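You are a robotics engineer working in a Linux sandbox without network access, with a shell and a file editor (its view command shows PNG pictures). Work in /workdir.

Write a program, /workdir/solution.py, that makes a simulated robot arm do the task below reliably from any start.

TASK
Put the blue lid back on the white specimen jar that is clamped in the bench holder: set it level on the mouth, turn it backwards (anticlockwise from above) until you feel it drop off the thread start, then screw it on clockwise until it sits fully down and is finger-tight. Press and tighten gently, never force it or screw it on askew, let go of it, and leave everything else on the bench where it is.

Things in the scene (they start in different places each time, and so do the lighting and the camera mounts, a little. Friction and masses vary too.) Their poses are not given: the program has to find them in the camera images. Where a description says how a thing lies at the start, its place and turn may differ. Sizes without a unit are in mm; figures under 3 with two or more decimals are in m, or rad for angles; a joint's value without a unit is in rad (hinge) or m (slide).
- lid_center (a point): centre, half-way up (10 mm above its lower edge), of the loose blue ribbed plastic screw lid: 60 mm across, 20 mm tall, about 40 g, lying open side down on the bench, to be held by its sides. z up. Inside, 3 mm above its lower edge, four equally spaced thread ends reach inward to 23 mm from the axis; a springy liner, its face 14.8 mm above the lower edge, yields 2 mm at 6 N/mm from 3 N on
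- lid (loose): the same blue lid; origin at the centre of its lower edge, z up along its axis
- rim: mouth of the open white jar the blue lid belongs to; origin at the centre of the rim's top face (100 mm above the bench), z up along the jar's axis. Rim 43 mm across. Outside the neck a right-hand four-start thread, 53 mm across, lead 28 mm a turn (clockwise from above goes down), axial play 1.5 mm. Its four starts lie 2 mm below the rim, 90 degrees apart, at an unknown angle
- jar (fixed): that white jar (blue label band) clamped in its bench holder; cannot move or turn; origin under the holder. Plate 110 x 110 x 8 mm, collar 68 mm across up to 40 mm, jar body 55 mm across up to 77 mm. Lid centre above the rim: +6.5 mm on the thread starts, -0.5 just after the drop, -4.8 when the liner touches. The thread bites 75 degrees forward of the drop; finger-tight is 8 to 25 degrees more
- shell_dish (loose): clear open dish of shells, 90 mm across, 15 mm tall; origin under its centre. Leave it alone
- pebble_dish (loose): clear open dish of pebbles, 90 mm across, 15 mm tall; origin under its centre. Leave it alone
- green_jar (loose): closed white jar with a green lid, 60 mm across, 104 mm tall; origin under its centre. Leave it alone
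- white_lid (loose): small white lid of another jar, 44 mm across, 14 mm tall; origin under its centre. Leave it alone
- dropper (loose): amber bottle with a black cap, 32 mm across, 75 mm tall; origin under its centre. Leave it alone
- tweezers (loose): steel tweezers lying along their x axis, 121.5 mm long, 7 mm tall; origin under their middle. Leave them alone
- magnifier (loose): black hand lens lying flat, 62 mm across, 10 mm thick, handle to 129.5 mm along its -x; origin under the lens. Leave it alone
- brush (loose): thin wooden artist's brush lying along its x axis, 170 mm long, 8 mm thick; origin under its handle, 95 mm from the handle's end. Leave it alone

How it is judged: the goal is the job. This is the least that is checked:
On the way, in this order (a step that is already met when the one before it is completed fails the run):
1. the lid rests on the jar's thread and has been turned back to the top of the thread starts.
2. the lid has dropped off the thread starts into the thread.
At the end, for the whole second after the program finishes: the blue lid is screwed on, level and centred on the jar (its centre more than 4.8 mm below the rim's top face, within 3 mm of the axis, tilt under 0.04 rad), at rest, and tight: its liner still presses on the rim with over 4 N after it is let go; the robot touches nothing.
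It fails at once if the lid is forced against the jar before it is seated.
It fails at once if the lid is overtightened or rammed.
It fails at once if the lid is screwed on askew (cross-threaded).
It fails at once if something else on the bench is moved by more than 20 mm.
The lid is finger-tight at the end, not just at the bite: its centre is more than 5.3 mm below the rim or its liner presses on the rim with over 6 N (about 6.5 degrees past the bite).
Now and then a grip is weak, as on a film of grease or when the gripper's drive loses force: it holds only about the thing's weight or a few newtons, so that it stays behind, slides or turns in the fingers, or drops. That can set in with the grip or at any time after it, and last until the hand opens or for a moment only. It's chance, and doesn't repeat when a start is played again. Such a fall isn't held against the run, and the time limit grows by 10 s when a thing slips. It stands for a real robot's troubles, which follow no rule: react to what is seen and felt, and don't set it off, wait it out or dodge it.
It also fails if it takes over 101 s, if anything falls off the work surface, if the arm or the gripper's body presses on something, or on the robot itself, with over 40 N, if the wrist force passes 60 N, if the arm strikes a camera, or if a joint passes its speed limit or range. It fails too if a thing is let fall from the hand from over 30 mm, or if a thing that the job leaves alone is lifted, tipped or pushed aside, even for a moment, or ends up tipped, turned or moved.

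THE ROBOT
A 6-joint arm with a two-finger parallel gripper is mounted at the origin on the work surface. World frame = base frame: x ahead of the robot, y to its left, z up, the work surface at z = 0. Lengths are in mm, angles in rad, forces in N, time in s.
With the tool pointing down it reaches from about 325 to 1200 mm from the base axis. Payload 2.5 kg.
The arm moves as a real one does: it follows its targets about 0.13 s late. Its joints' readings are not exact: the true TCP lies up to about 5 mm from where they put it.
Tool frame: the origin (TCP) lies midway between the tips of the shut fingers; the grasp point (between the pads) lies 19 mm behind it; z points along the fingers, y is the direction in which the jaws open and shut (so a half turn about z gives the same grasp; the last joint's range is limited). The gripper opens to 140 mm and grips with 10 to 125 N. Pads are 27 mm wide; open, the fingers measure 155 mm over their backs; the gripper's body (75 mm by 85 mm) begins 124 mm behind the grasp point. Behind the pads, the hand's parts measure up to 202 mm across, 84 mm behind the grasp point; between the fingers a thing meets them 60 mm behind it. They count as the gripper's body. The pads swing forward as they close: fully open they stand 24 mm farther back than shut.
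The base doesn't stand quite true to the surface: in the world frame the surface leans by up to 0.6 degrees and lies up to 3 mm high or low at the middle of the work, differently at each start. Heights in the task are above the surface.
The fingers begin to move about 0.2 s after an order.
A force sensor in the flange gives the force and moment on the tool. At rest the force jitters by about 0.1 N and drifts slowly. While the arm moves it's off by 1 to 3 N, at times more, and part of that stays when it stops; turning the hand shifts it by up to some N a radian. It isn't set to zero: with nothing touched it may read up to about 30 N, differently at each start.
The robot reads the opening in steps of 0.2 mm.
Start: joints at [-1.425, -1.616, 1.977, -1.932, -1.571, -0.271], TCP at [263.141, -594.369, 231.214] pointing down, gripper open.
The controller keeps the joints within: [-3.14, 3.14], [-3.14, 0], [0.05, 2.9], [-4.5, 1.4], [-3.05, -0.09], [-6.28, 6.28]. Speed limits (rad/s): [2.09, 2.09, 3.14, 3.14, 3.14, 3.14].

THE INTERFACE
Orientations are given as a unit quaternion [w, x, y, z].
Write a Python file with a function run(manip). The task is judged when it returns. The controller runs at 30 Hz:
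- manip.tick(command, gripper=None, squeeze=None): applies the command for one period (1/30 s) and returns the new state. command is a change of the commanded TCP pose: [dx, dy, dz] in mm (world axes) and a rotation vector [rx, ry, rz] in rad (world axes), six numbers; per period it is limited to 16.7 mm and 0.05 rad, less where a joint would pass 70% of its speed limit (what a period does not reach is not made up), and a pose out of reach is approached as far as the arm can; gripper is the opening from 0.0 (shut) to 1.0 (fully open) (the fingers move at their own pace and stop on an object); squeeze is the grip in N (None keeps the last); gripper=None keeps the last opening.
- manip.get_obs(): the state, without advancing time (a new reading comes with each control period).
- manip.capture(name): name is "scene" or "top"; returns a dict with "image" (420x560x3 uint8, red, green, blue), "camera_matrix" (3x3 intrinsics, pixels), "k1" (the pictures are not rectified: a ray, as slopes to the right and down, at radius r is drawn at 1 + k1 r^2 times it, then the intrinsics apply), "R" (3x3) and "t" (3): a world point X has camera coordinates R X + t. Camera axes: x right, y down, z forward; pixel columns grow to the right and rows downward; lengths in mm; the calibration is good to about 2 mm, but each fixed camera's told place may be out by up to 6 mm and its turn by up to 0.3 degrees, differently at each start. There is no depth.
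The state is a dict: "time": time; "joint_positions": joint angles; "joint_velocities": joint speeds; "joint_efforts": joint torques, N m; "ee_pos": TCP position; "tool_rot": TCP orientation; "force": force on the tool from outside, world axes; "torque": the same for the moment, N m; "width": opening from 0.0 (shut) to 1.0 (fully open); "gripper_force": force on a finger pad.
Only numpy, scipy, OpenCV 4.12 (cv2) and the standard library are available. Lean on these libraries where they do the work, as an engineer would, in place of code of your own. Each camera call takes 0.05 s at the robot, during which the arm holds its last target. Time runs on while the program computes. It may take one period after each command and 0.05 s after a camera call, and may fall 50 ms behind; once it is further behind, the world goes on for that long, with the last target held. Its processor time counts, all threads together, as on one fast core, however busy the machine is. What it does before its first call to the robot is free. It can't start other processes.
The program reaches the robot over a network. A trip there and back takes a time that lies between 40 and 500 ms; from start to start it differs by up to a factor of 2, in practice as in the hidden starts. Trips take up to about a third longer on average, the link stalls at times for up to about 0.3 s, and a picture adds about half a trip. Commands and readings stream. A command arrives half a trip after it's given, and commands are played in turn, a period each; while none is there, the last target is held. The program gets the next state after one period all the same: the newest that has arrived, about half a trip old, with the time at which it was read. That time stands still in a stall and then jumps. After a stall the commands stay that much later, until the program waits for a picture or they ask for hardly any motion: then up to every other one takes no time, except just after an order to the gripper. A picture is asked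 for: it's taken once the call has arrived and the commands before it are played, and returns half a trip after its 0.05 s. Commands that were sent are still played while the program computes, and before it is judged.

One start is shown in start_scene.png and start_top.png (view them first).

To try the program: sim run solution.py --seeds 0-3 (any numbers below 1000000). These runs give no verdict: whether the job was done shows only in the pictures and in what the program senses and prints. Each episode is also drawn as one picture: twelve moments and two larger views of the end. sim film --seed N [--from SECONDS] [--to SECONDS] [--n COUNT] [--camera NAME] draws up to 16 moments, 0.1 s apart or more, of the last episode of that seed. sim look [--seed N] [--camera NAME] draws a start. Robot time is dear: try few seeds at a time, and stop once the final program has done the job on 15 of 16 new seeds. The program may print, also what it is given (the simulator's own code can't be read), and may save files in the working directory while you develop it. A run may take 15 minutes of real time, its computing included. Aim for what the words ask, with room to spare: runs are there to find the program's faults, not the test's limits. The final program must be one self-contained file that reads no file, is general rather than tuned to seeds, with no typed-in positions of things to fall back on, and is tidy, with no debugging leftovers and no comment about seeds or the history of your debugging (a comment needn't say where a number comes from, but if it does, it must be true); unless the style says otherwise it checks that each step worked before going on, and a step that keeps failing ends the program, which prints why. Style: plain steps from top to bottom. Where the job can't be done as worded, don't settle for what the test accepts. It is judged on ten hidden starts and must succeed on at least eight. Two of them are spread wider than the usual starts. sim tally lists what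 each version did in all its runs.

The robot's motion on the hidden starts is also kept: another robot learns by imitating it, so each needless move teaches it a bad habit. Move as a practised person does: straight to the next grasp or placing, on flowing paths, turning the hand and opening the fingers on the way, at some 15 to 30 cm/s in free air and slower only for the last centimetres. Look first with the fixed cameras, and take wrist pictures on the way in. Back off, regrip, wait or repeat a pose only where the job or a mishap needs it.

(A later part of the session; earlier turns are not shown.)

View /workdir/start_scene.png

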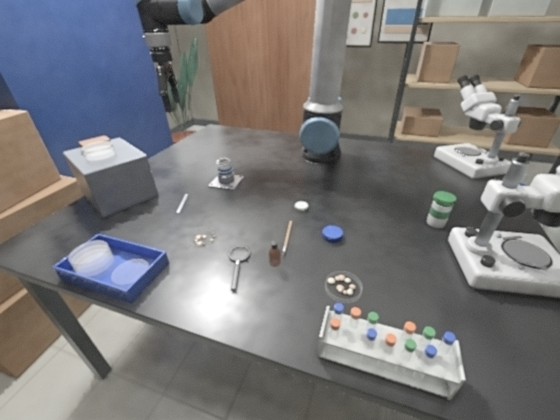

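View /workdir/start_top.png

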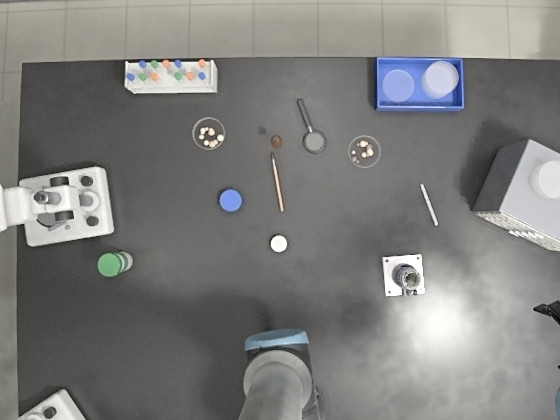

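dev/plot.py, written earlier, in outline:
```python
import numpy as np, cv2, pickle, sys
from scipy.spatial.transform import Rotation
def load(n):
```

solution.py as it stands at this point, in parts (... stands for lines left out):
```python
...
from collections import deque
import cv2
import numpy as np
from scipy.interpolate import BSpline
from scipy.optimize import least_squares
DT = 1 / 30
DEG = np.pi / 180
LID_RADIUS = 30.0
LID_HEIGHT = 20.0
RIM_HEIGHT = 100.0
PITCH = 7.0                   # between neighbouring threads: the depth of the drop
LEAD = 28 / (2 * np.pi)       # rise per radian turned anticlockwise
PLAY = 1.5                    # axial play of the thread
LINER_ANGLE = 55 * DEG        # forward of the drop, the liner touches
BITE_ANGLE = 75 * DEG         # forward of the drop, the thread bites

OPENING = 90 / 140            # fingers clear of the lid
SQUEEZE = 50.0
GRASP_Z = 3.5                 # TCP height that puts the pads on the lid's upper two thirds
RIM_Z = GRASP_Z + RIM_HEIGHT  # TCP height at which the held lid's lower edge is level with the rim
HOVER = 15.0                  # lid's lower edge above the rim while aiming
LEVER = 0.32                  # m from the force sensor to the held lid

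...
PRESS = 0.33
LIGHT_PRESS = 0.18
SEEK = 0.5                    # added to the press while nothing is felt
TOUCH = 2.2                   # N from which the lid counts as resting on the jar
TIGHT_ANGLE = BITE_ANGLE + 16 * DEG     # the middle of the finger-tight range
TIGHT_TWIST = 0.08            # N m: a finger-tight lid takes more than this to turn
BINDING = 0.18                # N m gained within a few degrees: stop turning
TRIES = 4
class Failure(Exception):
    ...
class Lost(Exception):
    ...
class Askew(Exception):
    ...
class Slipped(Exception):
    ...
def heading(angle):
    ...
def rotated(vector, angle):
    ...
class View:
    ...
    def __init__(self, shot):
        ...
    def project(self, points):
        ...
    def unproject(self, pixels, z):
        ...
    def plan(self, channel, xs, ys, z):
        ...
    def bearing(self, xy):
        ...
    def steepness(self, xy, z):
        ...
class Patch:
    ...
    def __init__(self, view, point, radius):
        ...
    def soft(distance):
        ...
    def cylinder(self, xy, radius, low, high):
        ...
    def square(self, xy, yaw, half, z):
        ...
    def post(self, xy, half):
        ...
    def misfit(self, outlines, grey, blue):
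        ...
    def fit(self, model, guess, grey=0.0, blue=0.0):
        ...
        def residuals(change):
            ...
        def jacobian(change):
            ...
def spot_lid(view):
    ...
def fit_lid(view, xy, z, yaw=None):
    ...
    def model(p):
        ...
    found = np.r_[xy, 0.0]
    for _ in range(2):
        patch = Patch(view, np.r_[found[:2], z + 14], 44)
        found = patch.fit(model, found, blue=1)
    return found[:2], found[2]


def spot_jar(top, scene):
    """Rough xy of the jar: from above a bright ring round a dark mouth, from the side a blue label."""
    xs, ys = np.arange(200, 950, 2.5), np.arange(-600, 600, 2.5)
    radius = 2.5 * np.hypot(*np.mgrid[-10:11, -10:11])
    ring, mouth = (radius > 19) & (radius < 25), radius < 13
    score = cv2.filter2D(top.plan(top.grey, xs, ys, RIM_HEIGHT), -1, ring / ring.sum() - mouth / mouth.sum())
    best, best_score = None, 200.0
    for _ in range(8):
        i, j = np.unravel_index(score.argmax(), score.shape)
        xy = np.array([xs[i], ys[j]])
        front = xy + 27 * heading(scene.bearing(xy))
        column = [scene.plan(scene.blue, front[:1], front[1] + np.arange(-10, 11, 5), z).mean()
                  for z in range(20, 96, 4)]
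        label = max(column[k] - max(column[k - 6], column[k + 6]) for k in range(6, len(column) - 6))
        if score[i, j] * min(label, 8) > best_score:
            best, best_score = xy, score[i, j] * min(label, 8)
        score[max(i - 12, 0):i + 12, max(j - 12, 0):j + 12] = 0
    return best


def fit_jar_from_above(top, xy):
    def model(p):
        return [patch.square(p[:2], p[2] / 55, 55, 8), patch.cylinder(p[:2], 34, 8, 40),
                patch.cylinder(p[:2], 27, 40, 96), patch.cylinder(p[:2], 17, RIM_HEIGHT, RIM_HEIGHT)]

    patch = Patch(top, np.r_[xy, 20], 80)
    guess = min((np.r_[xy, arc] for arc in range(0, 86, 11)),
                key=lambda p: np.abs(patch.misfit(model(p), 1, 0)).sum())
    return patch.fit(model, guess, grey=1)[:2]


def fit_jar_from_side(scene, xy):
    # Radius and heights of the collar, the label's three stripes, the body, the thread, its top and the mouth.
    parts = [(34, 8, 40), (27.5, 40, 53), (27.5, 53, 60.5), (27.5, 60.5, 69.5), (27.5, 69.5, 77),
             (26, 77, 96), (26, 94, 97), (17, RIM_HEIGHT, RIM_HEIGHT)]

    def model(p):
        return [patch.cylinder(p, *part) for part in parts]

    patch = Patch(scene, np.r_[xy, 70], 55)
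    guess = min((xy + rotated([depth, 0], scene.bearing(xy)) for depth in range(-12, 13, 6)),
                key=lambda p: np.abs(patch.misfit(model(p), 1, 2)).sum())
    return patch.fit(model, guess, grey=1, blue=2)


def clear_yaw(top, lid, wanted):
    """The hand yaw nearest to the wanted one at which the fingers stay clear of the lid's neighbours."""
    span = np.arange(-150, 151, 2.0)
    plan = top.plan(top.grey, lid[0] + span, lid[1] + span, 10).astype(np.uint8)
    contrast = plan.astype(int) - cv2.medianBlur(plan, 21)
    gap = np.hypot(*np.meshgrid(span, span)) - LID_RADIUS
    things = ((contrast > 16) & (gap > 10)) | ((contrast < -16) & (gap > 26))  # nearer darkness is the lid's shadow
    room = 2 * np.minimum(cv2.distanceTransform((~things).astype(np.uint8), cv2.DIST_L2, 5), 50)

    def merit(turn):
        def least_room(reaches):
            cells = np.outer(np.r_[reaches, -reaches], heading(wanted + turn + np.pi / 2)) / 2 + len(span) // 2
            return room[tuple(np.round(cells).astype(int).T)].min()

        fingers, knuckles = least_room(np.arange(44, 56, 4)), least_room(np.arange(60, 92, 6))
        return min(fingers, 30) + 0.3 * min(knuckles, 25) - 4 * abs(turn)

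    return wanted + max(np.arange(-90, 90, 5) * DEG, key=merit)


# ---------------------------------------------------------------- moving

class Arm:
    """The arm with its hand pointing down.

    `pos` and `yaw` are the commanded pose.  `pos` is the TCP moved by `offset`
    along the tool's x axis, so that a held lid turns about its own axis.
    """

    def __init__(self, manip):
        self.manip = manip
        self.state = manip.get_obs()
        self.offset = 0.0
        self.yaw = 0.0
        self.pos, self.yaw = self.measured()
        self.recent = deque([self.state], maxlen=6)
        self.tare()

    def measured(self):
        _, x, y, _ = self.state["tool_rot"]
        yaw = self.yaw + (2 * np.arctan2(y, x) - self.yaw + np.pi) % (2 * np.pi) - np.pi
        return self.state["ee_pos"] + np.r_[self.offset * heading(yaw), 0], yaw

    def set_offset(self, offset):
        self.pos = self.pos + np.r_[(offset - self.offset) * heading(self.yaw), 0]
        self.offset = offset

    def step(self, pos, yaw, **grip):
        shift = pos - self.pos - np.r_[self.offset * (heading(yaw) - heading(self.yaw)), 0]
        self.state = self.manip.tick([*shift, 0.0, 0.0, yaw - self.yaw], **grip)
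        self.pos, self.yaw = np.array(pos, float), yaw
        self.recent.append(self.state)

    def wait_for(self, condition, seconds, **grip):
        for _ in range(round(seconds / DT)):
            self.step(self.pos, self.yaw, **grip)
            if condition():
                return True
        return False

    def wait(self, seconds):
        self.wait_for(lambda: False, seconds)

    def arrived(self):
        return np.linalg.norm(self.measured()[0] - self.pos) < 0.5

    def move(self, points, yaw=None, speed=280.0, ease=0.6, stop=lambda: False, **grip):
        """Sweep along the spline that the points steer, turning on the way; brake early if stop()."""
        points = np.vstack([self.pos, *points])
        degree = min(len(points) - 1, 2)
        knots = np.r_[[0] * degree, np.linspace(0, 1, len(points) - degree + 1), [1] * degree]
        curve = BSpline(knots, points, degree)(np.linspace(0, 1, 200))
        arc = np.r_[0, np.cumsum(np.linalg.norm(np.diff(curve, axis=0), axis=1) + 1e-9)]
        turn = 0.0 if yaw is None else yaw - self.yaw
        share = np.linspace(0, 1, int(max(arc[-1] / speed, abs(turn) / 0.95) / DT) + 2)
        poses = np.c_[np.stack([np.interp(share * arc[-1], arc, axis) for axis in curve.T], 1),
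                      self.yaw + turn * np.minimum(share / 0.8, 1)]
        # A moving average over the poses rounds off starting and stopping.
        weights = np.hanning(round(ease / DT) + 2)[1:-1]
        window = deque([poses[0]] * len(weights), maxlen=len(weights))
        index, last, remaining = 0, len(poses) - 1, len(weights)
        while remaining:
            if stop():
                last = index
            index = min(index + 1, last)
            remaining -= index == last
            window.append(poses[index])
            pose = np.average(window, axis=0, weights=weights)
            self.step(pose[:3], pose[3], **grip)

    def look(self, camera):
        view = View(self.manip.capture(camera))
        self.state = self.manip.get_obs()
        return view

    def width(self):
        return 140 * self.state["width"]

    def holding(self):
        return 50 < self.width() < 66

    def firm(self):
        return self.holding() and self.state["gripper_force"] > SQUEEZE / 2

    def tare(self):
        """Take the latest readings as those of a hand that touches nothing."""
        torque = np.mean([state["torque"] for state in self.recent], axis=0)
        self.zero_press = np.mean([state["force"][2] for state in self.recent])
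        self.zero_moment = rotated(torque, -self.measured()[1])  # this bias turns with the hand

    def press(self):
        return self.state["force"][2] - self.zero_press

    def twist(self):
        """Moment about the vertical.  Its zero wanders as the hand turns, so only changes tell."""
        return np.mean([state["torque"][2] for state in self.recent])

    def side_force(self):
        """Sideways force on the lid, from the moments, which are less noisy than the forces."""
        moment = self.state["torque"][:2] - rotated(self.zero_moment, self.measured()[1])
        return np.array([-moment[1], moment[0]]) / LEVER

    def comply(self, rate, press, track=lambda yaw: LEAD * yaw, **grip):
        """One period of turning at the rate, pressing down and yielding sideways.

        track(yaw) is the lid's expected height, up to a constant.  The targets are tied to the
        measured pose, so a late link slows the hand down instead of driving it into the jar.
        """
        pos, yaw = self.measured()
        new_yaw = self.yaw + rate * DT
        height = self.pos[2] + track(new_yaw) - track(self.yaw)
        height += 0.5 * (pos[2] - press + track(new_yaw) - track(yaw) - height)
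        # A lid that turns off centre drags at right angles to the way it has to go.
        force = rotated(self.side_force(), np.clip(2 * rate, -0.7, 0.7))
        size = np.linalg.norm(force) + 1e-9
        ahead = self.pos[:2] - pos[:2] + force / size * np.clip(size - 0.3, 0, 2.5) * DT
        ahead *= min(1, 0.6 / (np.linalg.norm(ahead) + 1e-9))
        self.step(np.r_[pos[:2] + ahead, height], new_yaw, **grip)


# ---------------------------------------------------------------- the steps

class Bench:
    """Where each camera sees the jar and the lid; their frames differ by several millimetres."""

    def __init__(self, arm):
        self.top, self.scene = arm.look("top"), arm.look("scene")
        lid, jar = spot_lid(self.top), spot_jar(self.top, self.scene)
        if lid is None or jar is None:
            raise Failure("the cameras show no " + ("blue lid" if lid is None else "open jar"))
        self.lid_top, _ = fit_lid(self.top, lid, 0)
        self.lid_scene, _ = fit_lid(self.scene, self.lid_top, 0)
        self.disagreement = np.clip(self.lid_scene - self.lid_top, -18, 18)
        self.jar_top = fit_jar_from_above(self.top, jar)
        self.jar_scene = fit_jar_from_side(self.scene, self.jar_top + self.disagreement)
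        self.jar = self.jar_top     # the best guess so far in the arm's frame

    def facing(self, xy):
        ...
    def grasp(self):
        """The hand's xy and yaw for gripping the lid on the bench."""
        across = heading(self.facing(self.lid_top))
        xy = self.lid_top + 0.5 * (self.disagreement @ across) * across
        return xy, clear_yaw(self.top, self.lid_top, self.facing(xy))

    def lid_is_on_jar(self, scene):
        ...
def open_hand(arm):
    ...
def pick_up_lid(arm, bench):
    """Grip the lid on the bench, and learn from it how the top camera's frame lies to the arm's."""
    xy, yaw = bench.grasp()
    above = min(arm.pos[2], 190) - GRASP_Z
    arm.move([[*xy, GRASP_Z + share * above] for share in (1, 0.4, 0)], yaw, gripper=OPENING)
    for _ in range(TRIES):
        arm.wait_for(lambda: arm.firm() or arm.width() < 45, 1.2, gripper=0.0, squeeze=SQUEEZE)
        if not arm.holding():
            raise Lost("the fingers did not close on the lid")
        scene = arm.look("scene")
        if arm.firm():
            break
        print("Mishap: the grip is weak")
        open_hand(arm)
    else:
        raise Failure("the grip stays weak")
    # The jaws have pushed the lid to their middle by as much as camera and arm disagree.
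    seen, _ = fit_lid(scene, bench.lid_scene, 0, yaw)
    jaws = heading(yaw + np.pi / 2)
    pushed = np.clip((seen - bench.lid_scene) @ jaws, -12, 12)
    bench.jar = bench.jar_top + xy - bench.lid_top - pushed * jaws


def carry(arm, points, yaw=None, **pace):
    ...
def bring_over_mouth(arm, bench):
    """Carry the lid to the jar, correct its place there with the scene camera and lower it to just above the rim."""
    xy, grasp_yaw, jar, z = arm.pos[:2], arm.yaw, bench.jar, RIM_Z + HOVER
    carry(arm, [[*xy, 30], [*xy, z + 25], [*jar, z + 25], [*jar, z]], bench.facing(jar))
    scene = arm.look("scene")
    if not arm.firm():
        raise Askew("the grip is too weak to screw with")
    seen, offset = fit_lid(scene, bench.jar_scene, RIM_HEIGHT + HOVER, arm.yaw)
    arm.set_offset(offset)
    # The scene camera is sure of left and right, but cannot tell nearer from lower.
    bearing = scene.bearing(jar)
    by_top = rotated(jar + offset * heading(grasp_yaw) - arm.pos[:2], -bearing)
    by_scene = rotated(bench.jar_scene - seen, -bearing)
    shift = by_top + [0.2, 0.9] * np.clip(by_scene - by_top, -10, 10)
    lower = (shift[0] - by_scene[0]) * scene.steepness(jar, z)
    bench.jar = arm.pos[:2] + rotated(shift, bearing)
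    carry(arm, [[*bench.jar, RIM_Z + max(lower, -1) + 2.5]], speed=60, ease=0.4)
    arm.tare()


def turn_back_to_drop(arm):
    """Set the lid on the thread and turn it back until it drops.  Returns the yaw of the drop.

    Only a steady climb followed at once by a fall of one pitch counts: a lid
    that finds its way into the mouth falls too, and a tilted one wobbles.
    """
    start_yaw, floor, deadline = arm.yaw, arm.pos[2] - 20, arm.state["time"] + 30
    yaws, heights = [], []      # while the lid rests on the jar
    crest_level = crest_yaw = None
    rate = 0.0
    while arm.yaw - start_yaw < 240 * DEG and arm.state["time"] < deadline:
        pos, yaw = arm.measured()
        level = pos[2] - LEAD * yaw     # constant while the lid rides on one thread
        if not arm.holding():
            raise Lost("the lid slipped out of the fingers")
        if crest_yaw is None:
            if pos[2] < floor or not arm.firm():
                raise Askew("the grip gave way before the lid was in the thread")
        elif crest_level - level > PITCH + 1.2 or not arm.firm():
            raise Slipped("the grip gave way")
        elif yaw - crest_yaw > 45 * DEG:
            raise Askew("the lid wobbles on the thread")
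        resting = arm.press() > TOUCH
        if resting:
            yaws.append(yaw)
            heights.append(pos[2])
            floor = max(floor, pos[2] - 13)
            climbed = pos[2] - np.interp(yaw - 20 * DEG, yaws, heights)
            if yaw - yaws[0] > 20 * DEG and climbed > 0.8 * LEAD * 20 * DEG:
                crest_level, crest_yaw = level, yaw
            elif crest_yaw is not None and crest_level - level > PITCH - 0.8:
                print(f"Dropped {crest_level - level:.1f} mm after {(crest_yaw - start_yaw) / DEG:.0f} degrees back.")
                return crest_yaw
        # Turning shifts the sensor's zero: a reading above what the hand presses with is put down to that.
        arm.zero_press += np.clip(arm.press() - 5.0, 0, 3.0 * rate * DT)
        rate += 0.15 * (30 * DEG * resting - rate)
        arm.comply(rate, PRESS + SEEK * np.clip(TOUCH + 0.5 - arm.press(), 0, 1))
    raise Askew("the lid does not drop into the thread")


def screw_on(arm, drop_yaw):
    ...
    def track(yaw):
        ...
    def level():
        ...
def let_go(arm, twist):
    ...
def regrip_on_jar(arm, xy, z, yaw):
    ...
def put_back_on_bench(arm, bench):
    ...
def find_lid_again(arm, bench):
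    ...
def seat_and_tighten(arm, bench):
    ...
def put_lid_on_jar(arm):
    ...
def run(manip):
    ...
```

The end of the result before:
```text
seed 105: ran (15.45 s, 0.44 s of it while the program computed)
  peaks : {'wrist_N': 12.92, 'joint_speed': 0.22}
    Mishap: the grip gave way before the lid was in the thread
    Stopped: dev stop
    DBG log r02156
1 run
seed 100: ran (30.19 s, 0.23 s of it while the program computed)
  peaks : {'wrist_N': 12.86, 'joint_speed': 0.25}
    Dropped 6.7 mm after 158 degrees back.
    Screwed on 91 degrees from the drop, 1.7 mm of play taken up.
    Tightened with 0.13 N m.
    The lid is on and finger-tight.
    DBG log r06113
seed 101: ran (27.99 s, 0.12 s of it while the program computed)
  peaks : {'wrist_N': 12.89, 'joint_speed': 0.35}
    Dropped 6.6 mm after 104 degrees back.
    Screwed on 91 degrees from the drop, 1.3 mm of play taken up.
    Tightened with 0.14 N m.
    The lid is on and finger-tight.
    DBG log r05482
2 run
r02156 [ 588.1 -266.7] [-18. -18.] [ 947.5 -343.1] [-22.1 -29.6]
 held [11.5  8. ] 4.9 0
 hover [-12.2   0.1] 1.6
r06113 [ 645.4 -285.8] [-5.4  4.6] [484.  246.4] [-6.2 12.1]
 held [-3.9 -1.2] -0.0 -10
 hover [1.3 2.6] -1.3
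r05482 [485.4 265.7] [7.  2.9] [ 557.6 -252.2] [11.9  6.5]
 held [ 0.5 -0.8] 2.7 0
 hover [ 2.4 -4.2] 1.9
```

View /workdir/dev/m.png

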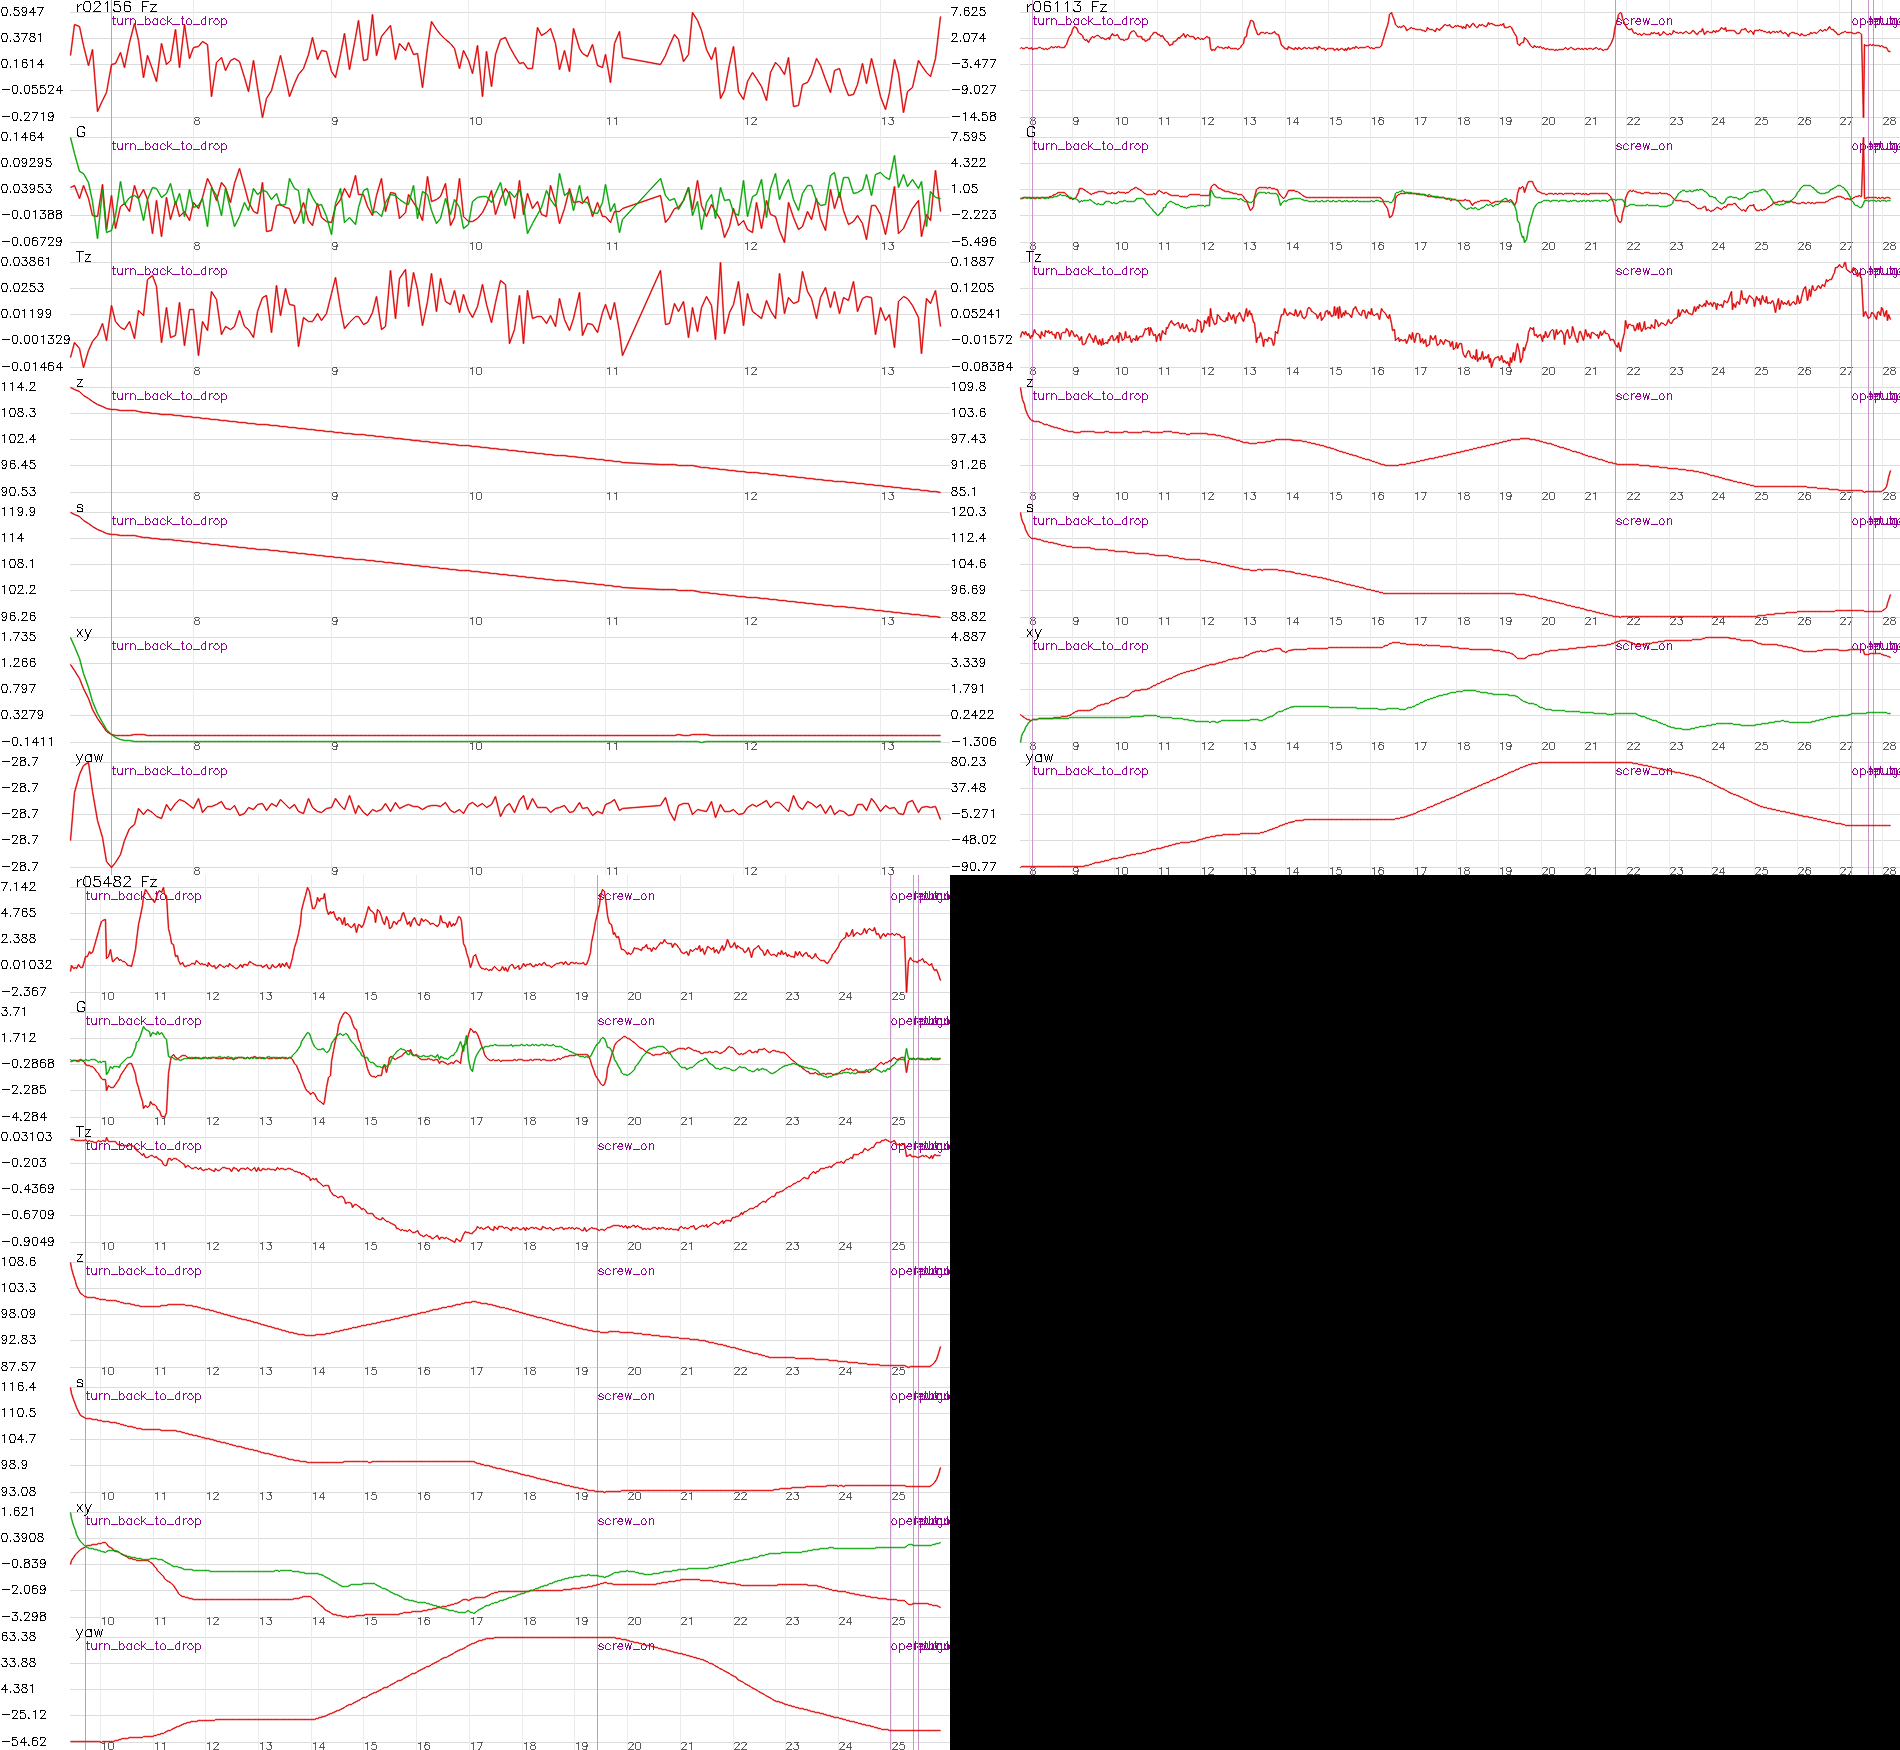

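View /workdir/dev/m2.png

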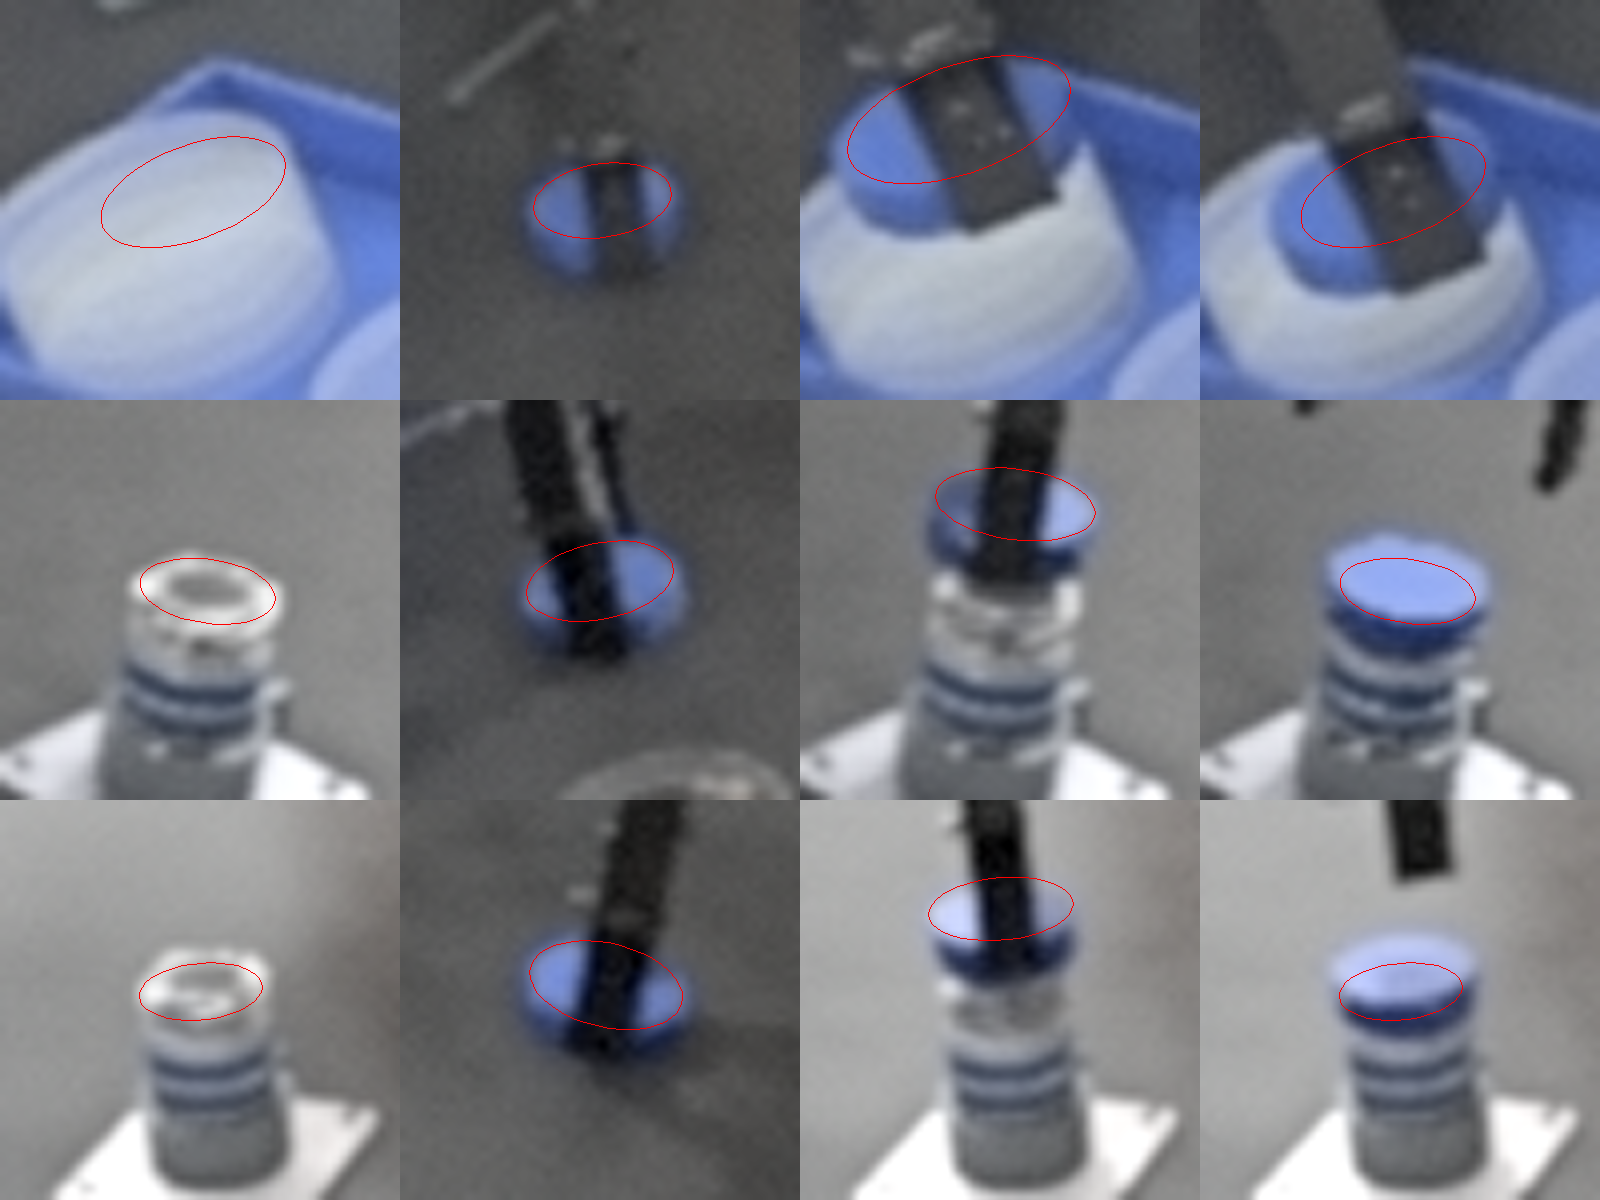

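```bash
cd /workdir/dev; cat > t10.py <<'E'
import sys; sys.path.insert(0,'/workdir')
from solution import *
from plot import load
import glob,pickle
D,P=load('r02156'); t,s=P[0][4]['top'],P[1][4]['scene']
cv2.imwrite('m.png',cv2.resize(np.hstack([t['image'],s['image']])[...,::-1],None,fx=1.7,fy=1.7,interpolation=cv2.INTER_CUBIC))
top,scene=View(t),View(s)
xs, ys = np.arange(200, 950, 2.5), np.arange(-600, 600, 2.5)
radius = 2.5 * np.hypot(*np.mgrid[-10:11, -10:11])
ring, mouth = (radius > 19) & (radius < 25), radius < 13
score = cv2.filter2D(top.plan(top.grey, xs, ys, RIM_HEIGHT), -1, ring / ring.sum() - mouth / mouth.sum())
for _ in range(8):
        i, j = np.unravel_index(score.argmax(), score.shape)
        xy = np.array([xs[i], ys[j]])
        front = xy + 27 * heading(scene.bearing(xy))
        column = [scene.plan(scene.blue, front[:1], front[1] + np.arange(-10, 11, 5), z).mean() for z in range(20, 96, 4)]
        print(xy,score[i,j].round(),np.round(column).astype(int))
        score[max(i - 12, 0):i + 12, max(j - 12, 0):j + 12] = 0
print(spot_lid(top),spot_lid(scene),fit_lid(scene,spot_lid(top),0))
E
python3 t10.py
```

View /workdir/dev/m.png

```text
[592.5 325. ] 144.0 [ 4  5  5  5  6  6  6  6  7  8 11 17 22 27 31 35 37 35 27]
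[615. 545.] 122.0 [0 0 0 0 0 0 0 0 0 0 0 0 0 0 0 0 0 0 0]
[ 947.5 -347.5] 81.0 [82 87 90 93 95 96 96 96 93 90 84 78 71 63 57 51 45 40 37]
[645.  597.5] 78.0 [-1 -1  0  0  0  0  0  0  0  0  0  0  0  0  0  0  0  0  0]
[200.  90.] 72.0 [1 1 1 1 1 1 0 1 0 0 0 0 0 0 0 0 1 1 1]
[912.5 200. ] 67.0 [-3 -3 -3 -3 -3 -2 -3 -2 -2 -2 -2 -2 -2 -2 -2 -2 -2 -2 -2]
[ 747.5 -192.5] 60.0 [-2 -3 -4 -5 -5 -6 -6 -6 -6 -5 -4 -2 -1  0  1  1  1  1  1]
[545. 515.] 60.0 [0 0 0 0 0 0 0 0 0 0 0 0 0 0 0 0 0 0 0]
[ 588.84929143 -268.0380845 ] [ 564.94279688 -289.42637259] (array([ 565.00804934, -289.30413048]), np.float64(0.0))
```

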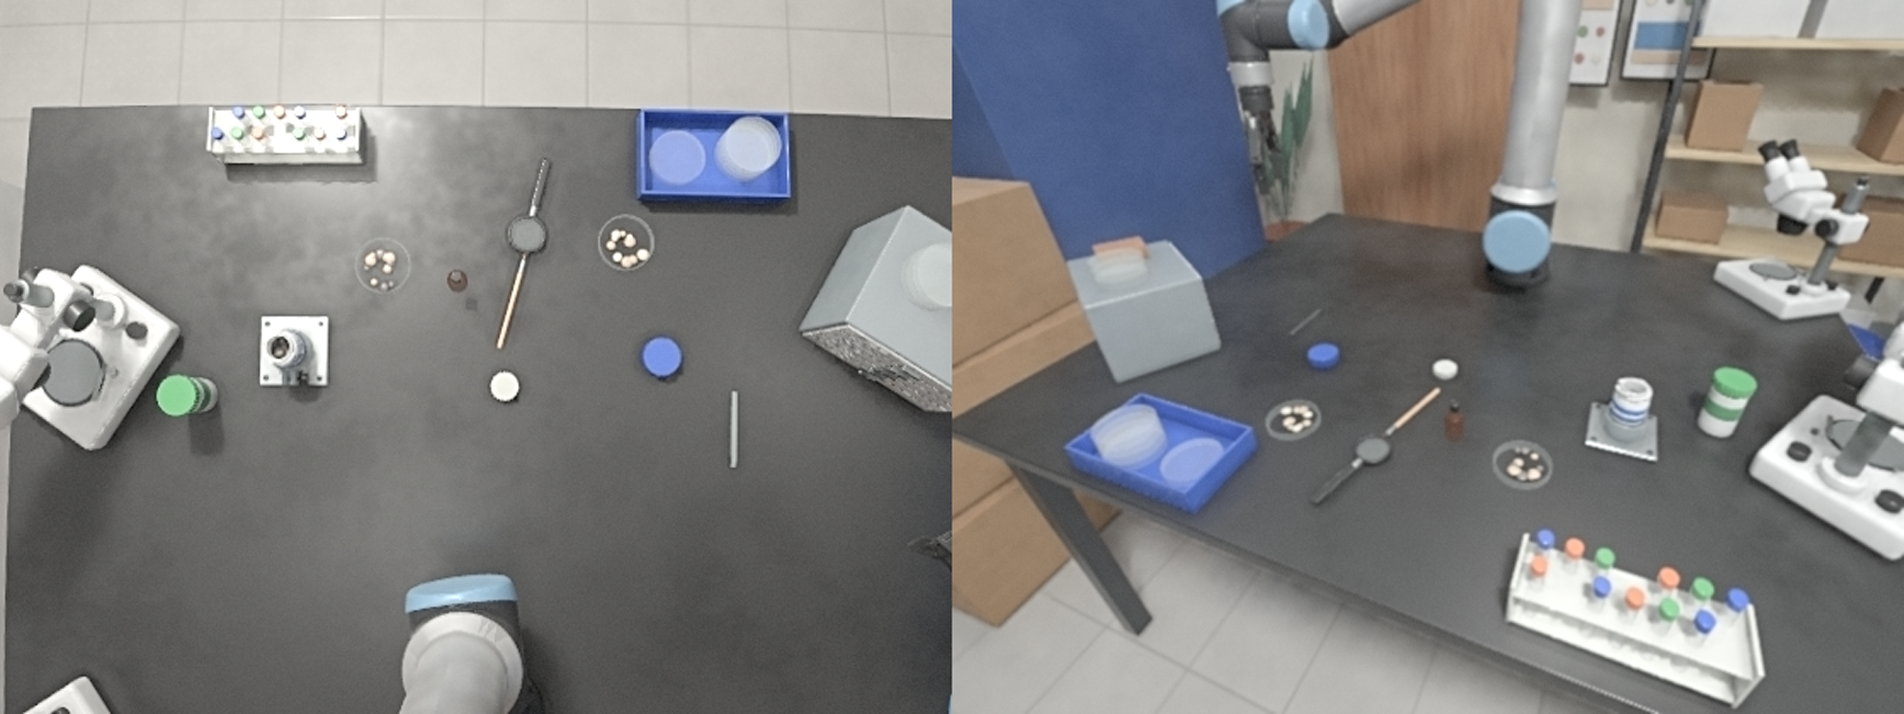

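```bash
cd /workdir; python3 - <<'E'
s=open('solution.py').read()
def rep(a,b):
    global s
    assert s.count(a)==1,a
    s=s.replace(a,b)
def between(a,b,new):
    global s
    i=s.index(a); j=s.index(b,i); s=s[:i]+new+s[j:]
between("def spot_jar","def fit_jar_from_above",'''def spot_jar(top, scene, disagreement):
    """Rough xy of the jar: from above a whole bright ring round a dark mouth, from the side a blue label."""
    xs, ys = np.arange(200, 950, 2.5), np.arange(-600, 600, 2.5)
    plan = top.plan(top.grey, xs, ys, RIM_HEIGHT)
    x, y = 2.5 * np.mgrid[-10:11, -10:11]
    radius = np.hypot(x, y)
    ring, mouth = (radius > 19) & (radius < 25), radius < 13
    quarters = [ring & side for side in (x > abs(y), -x > abs(y), y > abs(x), -y > abs(x))]
    score = np.min([cv2.filter2D(plan, -1, arc / arc.sum() - mouth / mouth.sum()) for arc in quarters], axis=0)
    best, best_score = None, 100.0
    for _ in range(8):
        i, j = np.unravel_index(score.argmax(), score.shape)
        xy = np.array([xs[i], ys[j]])
        front = xy + disagreement + 27 * heading(scene.bearing(xy))
        column = [scene.plan(scene.blue, front[:1], front[1] + np.arange(-10, 11, 5), z).mean()
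                  for z in range(12, 112, 4)]
        label = max(column[k] - 1.2 * max(column[k - 6], column[k + 6]) for k in range(6, len(column) - 6))
        print("DBG",xy,int(score[i,j]),int(label),end=' | ') if score[i,j]>35 else 0
        if score[i, j] * min(label, 8) > best_score:
            best, best_score = xy, score[i, j] * min(label, 8)
        score[max(i - 12, 0):i + 12, max(j - 12, 0):j + 12] = 0
    return best


''')
between("    guess = min((xy + rotated([depth","def clear_yaw",'''    guesses = [xy + rotated([depth, across], scene.bearing(xy)) for depth in range(-15, 16, 3) for across in (-4, 0, 4)]
    guess = min(guesses, key=lambda p: np.abs(patch.misfit(model(p), 1, 3)).sum())
    return patch.fit(model, guess, grey=1, blue=3)


''')
between("        lid, jar = spot_lid","        self.jar_top =",'''        lid = spot_lid(self.top)
        if lid is None:
            raise Failure("the top camera shows no blue lid")
        self.lid_top, _ = fit_lid(self.top, lid, 0)
        lid = spot_lid(self.scene)
        if lid is None or np.linalg.norm(lid - self.lid_top) > 55:
            lid = self.lid_top
        self.lid_scene, _ = fit_lid(self.scene, lid, 0)
        self.disagreement = self.lid_scene - self.lid_top
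        jar = spot_jar(self.top, self.scene, self.disagreement)
        if jar is None:
            raise Failure("the cameras show no open jar")
''')
rep('''        across = heading(self.facing(self.lid_top))
        xy = self.lid_top + 0.5 * (self.disagreement @ across) * across
''','''        bearing = self.scene.bearing(self.lid_top)
        xy = self.lid_top + rotated([0.25, 0.5] * rotated(self.disagreement, -bearing), bearing)
''')
rep("their frames differ by several millimetres","the two may differ by a few centimetres")
rep("@ jaws, -12, 12)","@ jaws, -22, 22)")
rep("OPENING = 90 / 140 ","OPENING = 102 / 140")
rep("least_room(np.arange(44, 56, 4)), least_room(np.arange(60, 92, 6))","least_room(np.arange(46, 62, 4)), least_room(np.arange(64, 96, 6))")
rep("RIM_Z + max(lower, -1) + 2.5]]","RIM_Z + max(lower, 0) + 4]]")
rep("arm.pos[2] - 20,","arm.pos[2] - 23,")
rep("seen, _ = fit_lid(scene, bench.lid_scene, 0, yaw)","seen, _ = fit_lid(scene, bench.lid_scene, 0, yaw)")
open('solution.py','w').write(s)
E
cd dev; cat > t11.py <<'E'
import sys; sys.path.insert(0,'/workdir')
from solution import *
from plot import load
import glob,pickle,time
pairs=[]
for n in sorted(glob.glob('r0*.pkl')):
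    D,P=load(n); pairs.append((n,P[0][4]['top'],P[1][4]['scene']))
ims=[]
for n,t,s in pairs:
  top,sc=View(t),View(s)
  class A:
    def look(s,k): return top if k=='top' else sc
  t0=time.process_time(); b=Bench(A()); print('\n',n,b.disagreement.round(1),b.jar_top.round(1),(b.jar_scene-b.jar_top).round(1),round(time.process_time()-t0,2))
  u=sc.project([*b.jar_scene,75]).round().astype(int); im=cv2.resize(s['image'][u[1]-20:u[1]+20,u[0]-20:u[0]+20,::-1],None,fx=8,fy=8,interpolation=cv2.INTER_CUBIC)
  for rad,z in ((26,97),(17,100),(27.5,57)): cv2.polylines(im,[((sc.project([[*(b.jar_scene+rad*heading(a)),z] for a in np.linspace(0,6.28,40)])-u+20.5)*8).astype(np.int32)],True,(0,0,255))
  cv2.putText(im,n,(0,12),0,.5,(0,255,255)); ims.append(im)
while len(ims)%6: ims.append(ims[0]*0)
cv2.imwrite('m.png',np.vstack([np.hstack(ims[i:i+6]) for i in range(0,len(ims),6)]))
E
OMP_NUM_THREADS=1 python3 t11.py
```

View /workdir/dev/m.png

```text
DBG [435.  177.5] 120 11 | DBG [602.5 540. ] 79 0 | DBG [702.5 555. ] 67 0 | DBG [200.   32.5] 36 0 | 
 r00144.pkl [3.4 1.7] [432.8 178.3] [7.  2.7] 0.52
DBG [437.5  87.5] 128 21 | DBG [712.5 557.5] 65 0 | DBG [610.  537.5] 62 0 | DBG [917.5 395. ] 43 0 | DBG [920.  232.5] 39 1 | DBG [ 947.5 -252.5] 36 12 | DBG [662.5 565. ] 35 0 | 
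 r00203.pkl [-0.8  7.2] [439.3  87.4] [-5.7  3.9] 0.63
DBG [637.5 597.5] 136 0 | DBG [607.5 532.5] 103 0 | DBG [710. 550.] 94 0 | DBG [ 460. -300.] 87 10 | DBG [ 710.  -162.5] 37 0 | 
 r00698.pkl [ 9.6 -9.6] [ 459.6 -301.3] [11.2 -6.7] 0.53
DBG [ 530.  -202.5] 146 15 | DBG [617.5 507.5] 69 0 | DBG [650.  577.5] 49 0 | DBG [707.5 557.5] 47 1 | DBG [910.  297.5] 37 30 | DBG [947.5 290. ] 37 0 | DBG [915.  392.5] 36 1 | DBG [947.5 355. ] 35 0 | 
 r01074.pkl [-5.8 -2.3] [ 528.8 -204.9] [ 0.6 -5.1] 0.54
DBG [470.  -22.5] 104 19 | DBG [730.  522.5] 46 0 | DBG [590.  462.5] 40 0 | 
 r01410.pkl [-9.6 -1.4] [469.6 -21.9] [-10.6  -1.4] 0.54
DBG [ 630.  -122.5] 122 22 | DBG [592.5 537.5] 94 0 | DBG [ 947.5 -437.5] 61 10 | DBG [947.5 395. ] 57 0 | DBG [947.5 292.5] 51 1 | DBG [910.  227.5] 51 0 | DBG [910.  387.5] 51 0 | DBG [947.5 357.5] 46 1 | 
 r01423.pkl [-10.    6.2] [ 630.  -124.5] [-6.8  2. ] 0.58
DBG [582.5  97.5] 123 12 | DBG [562.5 500. ] 91 0 | DBG [660. 530.] 87 0 | DBG [580. 570.] 62 0 | 
 r01767.pkl [-1.8  1.9] [583.5  98. ] [-3.3  3.1] 0.42
DBG [595. 325.] 131 19 | DBG [615. 545.] 88 0 | DBG [552.5 507.5] 49 0 | 
 r02156.pkl [-23.1 -22.5] [592.9 326.2] [-27.2  -9.5] 0.4
DBG [ 617.5 -210. ] 125 11 | DBG [630. 510.] 78 0 | DBG [707.5 575. ] 75 1 | DBG [ 947.5 -437.5] 61 6 | DBG [ 595. -180.] 36 3 | 
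 r02240.pkl [ 7.1 -2.7] [ 617.6 -211.2] [ 1.1 -1.6] 0.46
DBG [ 552.5 -177.5] 129 23 | DBG [665.  562.5] 87 1 | DBG [572.5 510. ] 81 1 | DBG [947.5 357.5] 40 2 | DBG [947.5 227.5] 38 1 | DBG [ 947.5 -440. ] 38 8 | DBG [947.5 292.5] 37 3 | 
 r02402.pkl [6.9 5.8] [ 552.3 -180.2] [3.6 7.6] 0.52
DBG [487.5 155. ] 103 10 | DBG [605.  537.5] 102 0 | DBG [680.  597.5] 51 0 | DBG [947.5 292.5] 39 0 | 
 r02544.pkl [-0.7 -1.3] [487.8 153.9] [-0.8 -0.7] 0.52
DBG [ 582.5 -105. ] 149 18 | DBG [617.5 572.5] 100 0 | DBG [587.5 500. ] 87 0 | DBG [680. 545.] 84 1 | 
 r02595.pkl [-11.9  -0.7] [ 582.4 -108.1] [-8.9  0.7] 0.49
DBG [ 515.  -182.5] 125 22 | DBG [580.  522.5] 100 0 | DBG [605.  597.5] 78 0 | DBG [ 947.5 -440. ] 65 8 | DBG [947.5 402.5] 47 0 | DBG [947.5 302.5] 45 0 | DBG [560.  597.5] 41 0 | DBG [910.  307.5] 38 13 | 
 r03276.pkl [ 2.7 -1.7] [ 512.5 -183.7] [ 2.9 -1.3] 0.56
DBG [567.5 492.5] 87 0 | DBG [652.5 560. ] 85 1 | DBG [377.5 262.5] 80 13 | DBG [595.  567.5] 51 0 | DBG [ 710. -160.] 41 0 | 
 r03952.pkl [ 3.2 -3.4] [374.7 263.7] [ 7.6 -0.8] 0.53
DBG [ 557.5 -250. ] 122 12 | DBG [557.5 515. ] 106 0 | DBG [662.5 597.5] 93 0 | DBG [662.5 535. ] 89 0 | DBG [947.5 360. ] 43 0 | DBG [200.  35.] 40 0 | DBG [582.5 582.5] 40 0 | DBG [915. 390.] 37 0 | 
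 r05482.pkl [6.9 2.9] [ 557.6 -252.2] [11.9  6.6] 0.39
DBG [590.  292.5] 127 10 | DBG [617.5 520. ] 114 0 | DBG [642.5 597.5] 108 0 | DBG [947.5 357.5] 46 0 | DBG [947.5 392.5] 45 0 | DBG [687.5 577.5] 41 0 | DBG [ 747.5 -220. ] 38 -1 | DBG [947.5 292.5] 38 0 | 
 r06076.pkl [-11.8  -8.4] [590.7 295.2] [-10.4   0.5] 0.67
DBG [485. 245.] 117 12 | DBG [640. 490.] 98 0 | DBG [710. 570.] 44 1 | DBG [502.5 210. ] 38 1 | 
 r06113.pkl [-5.4  4.9] [484.  246.4] [-6.2 12.1] 0.55
```

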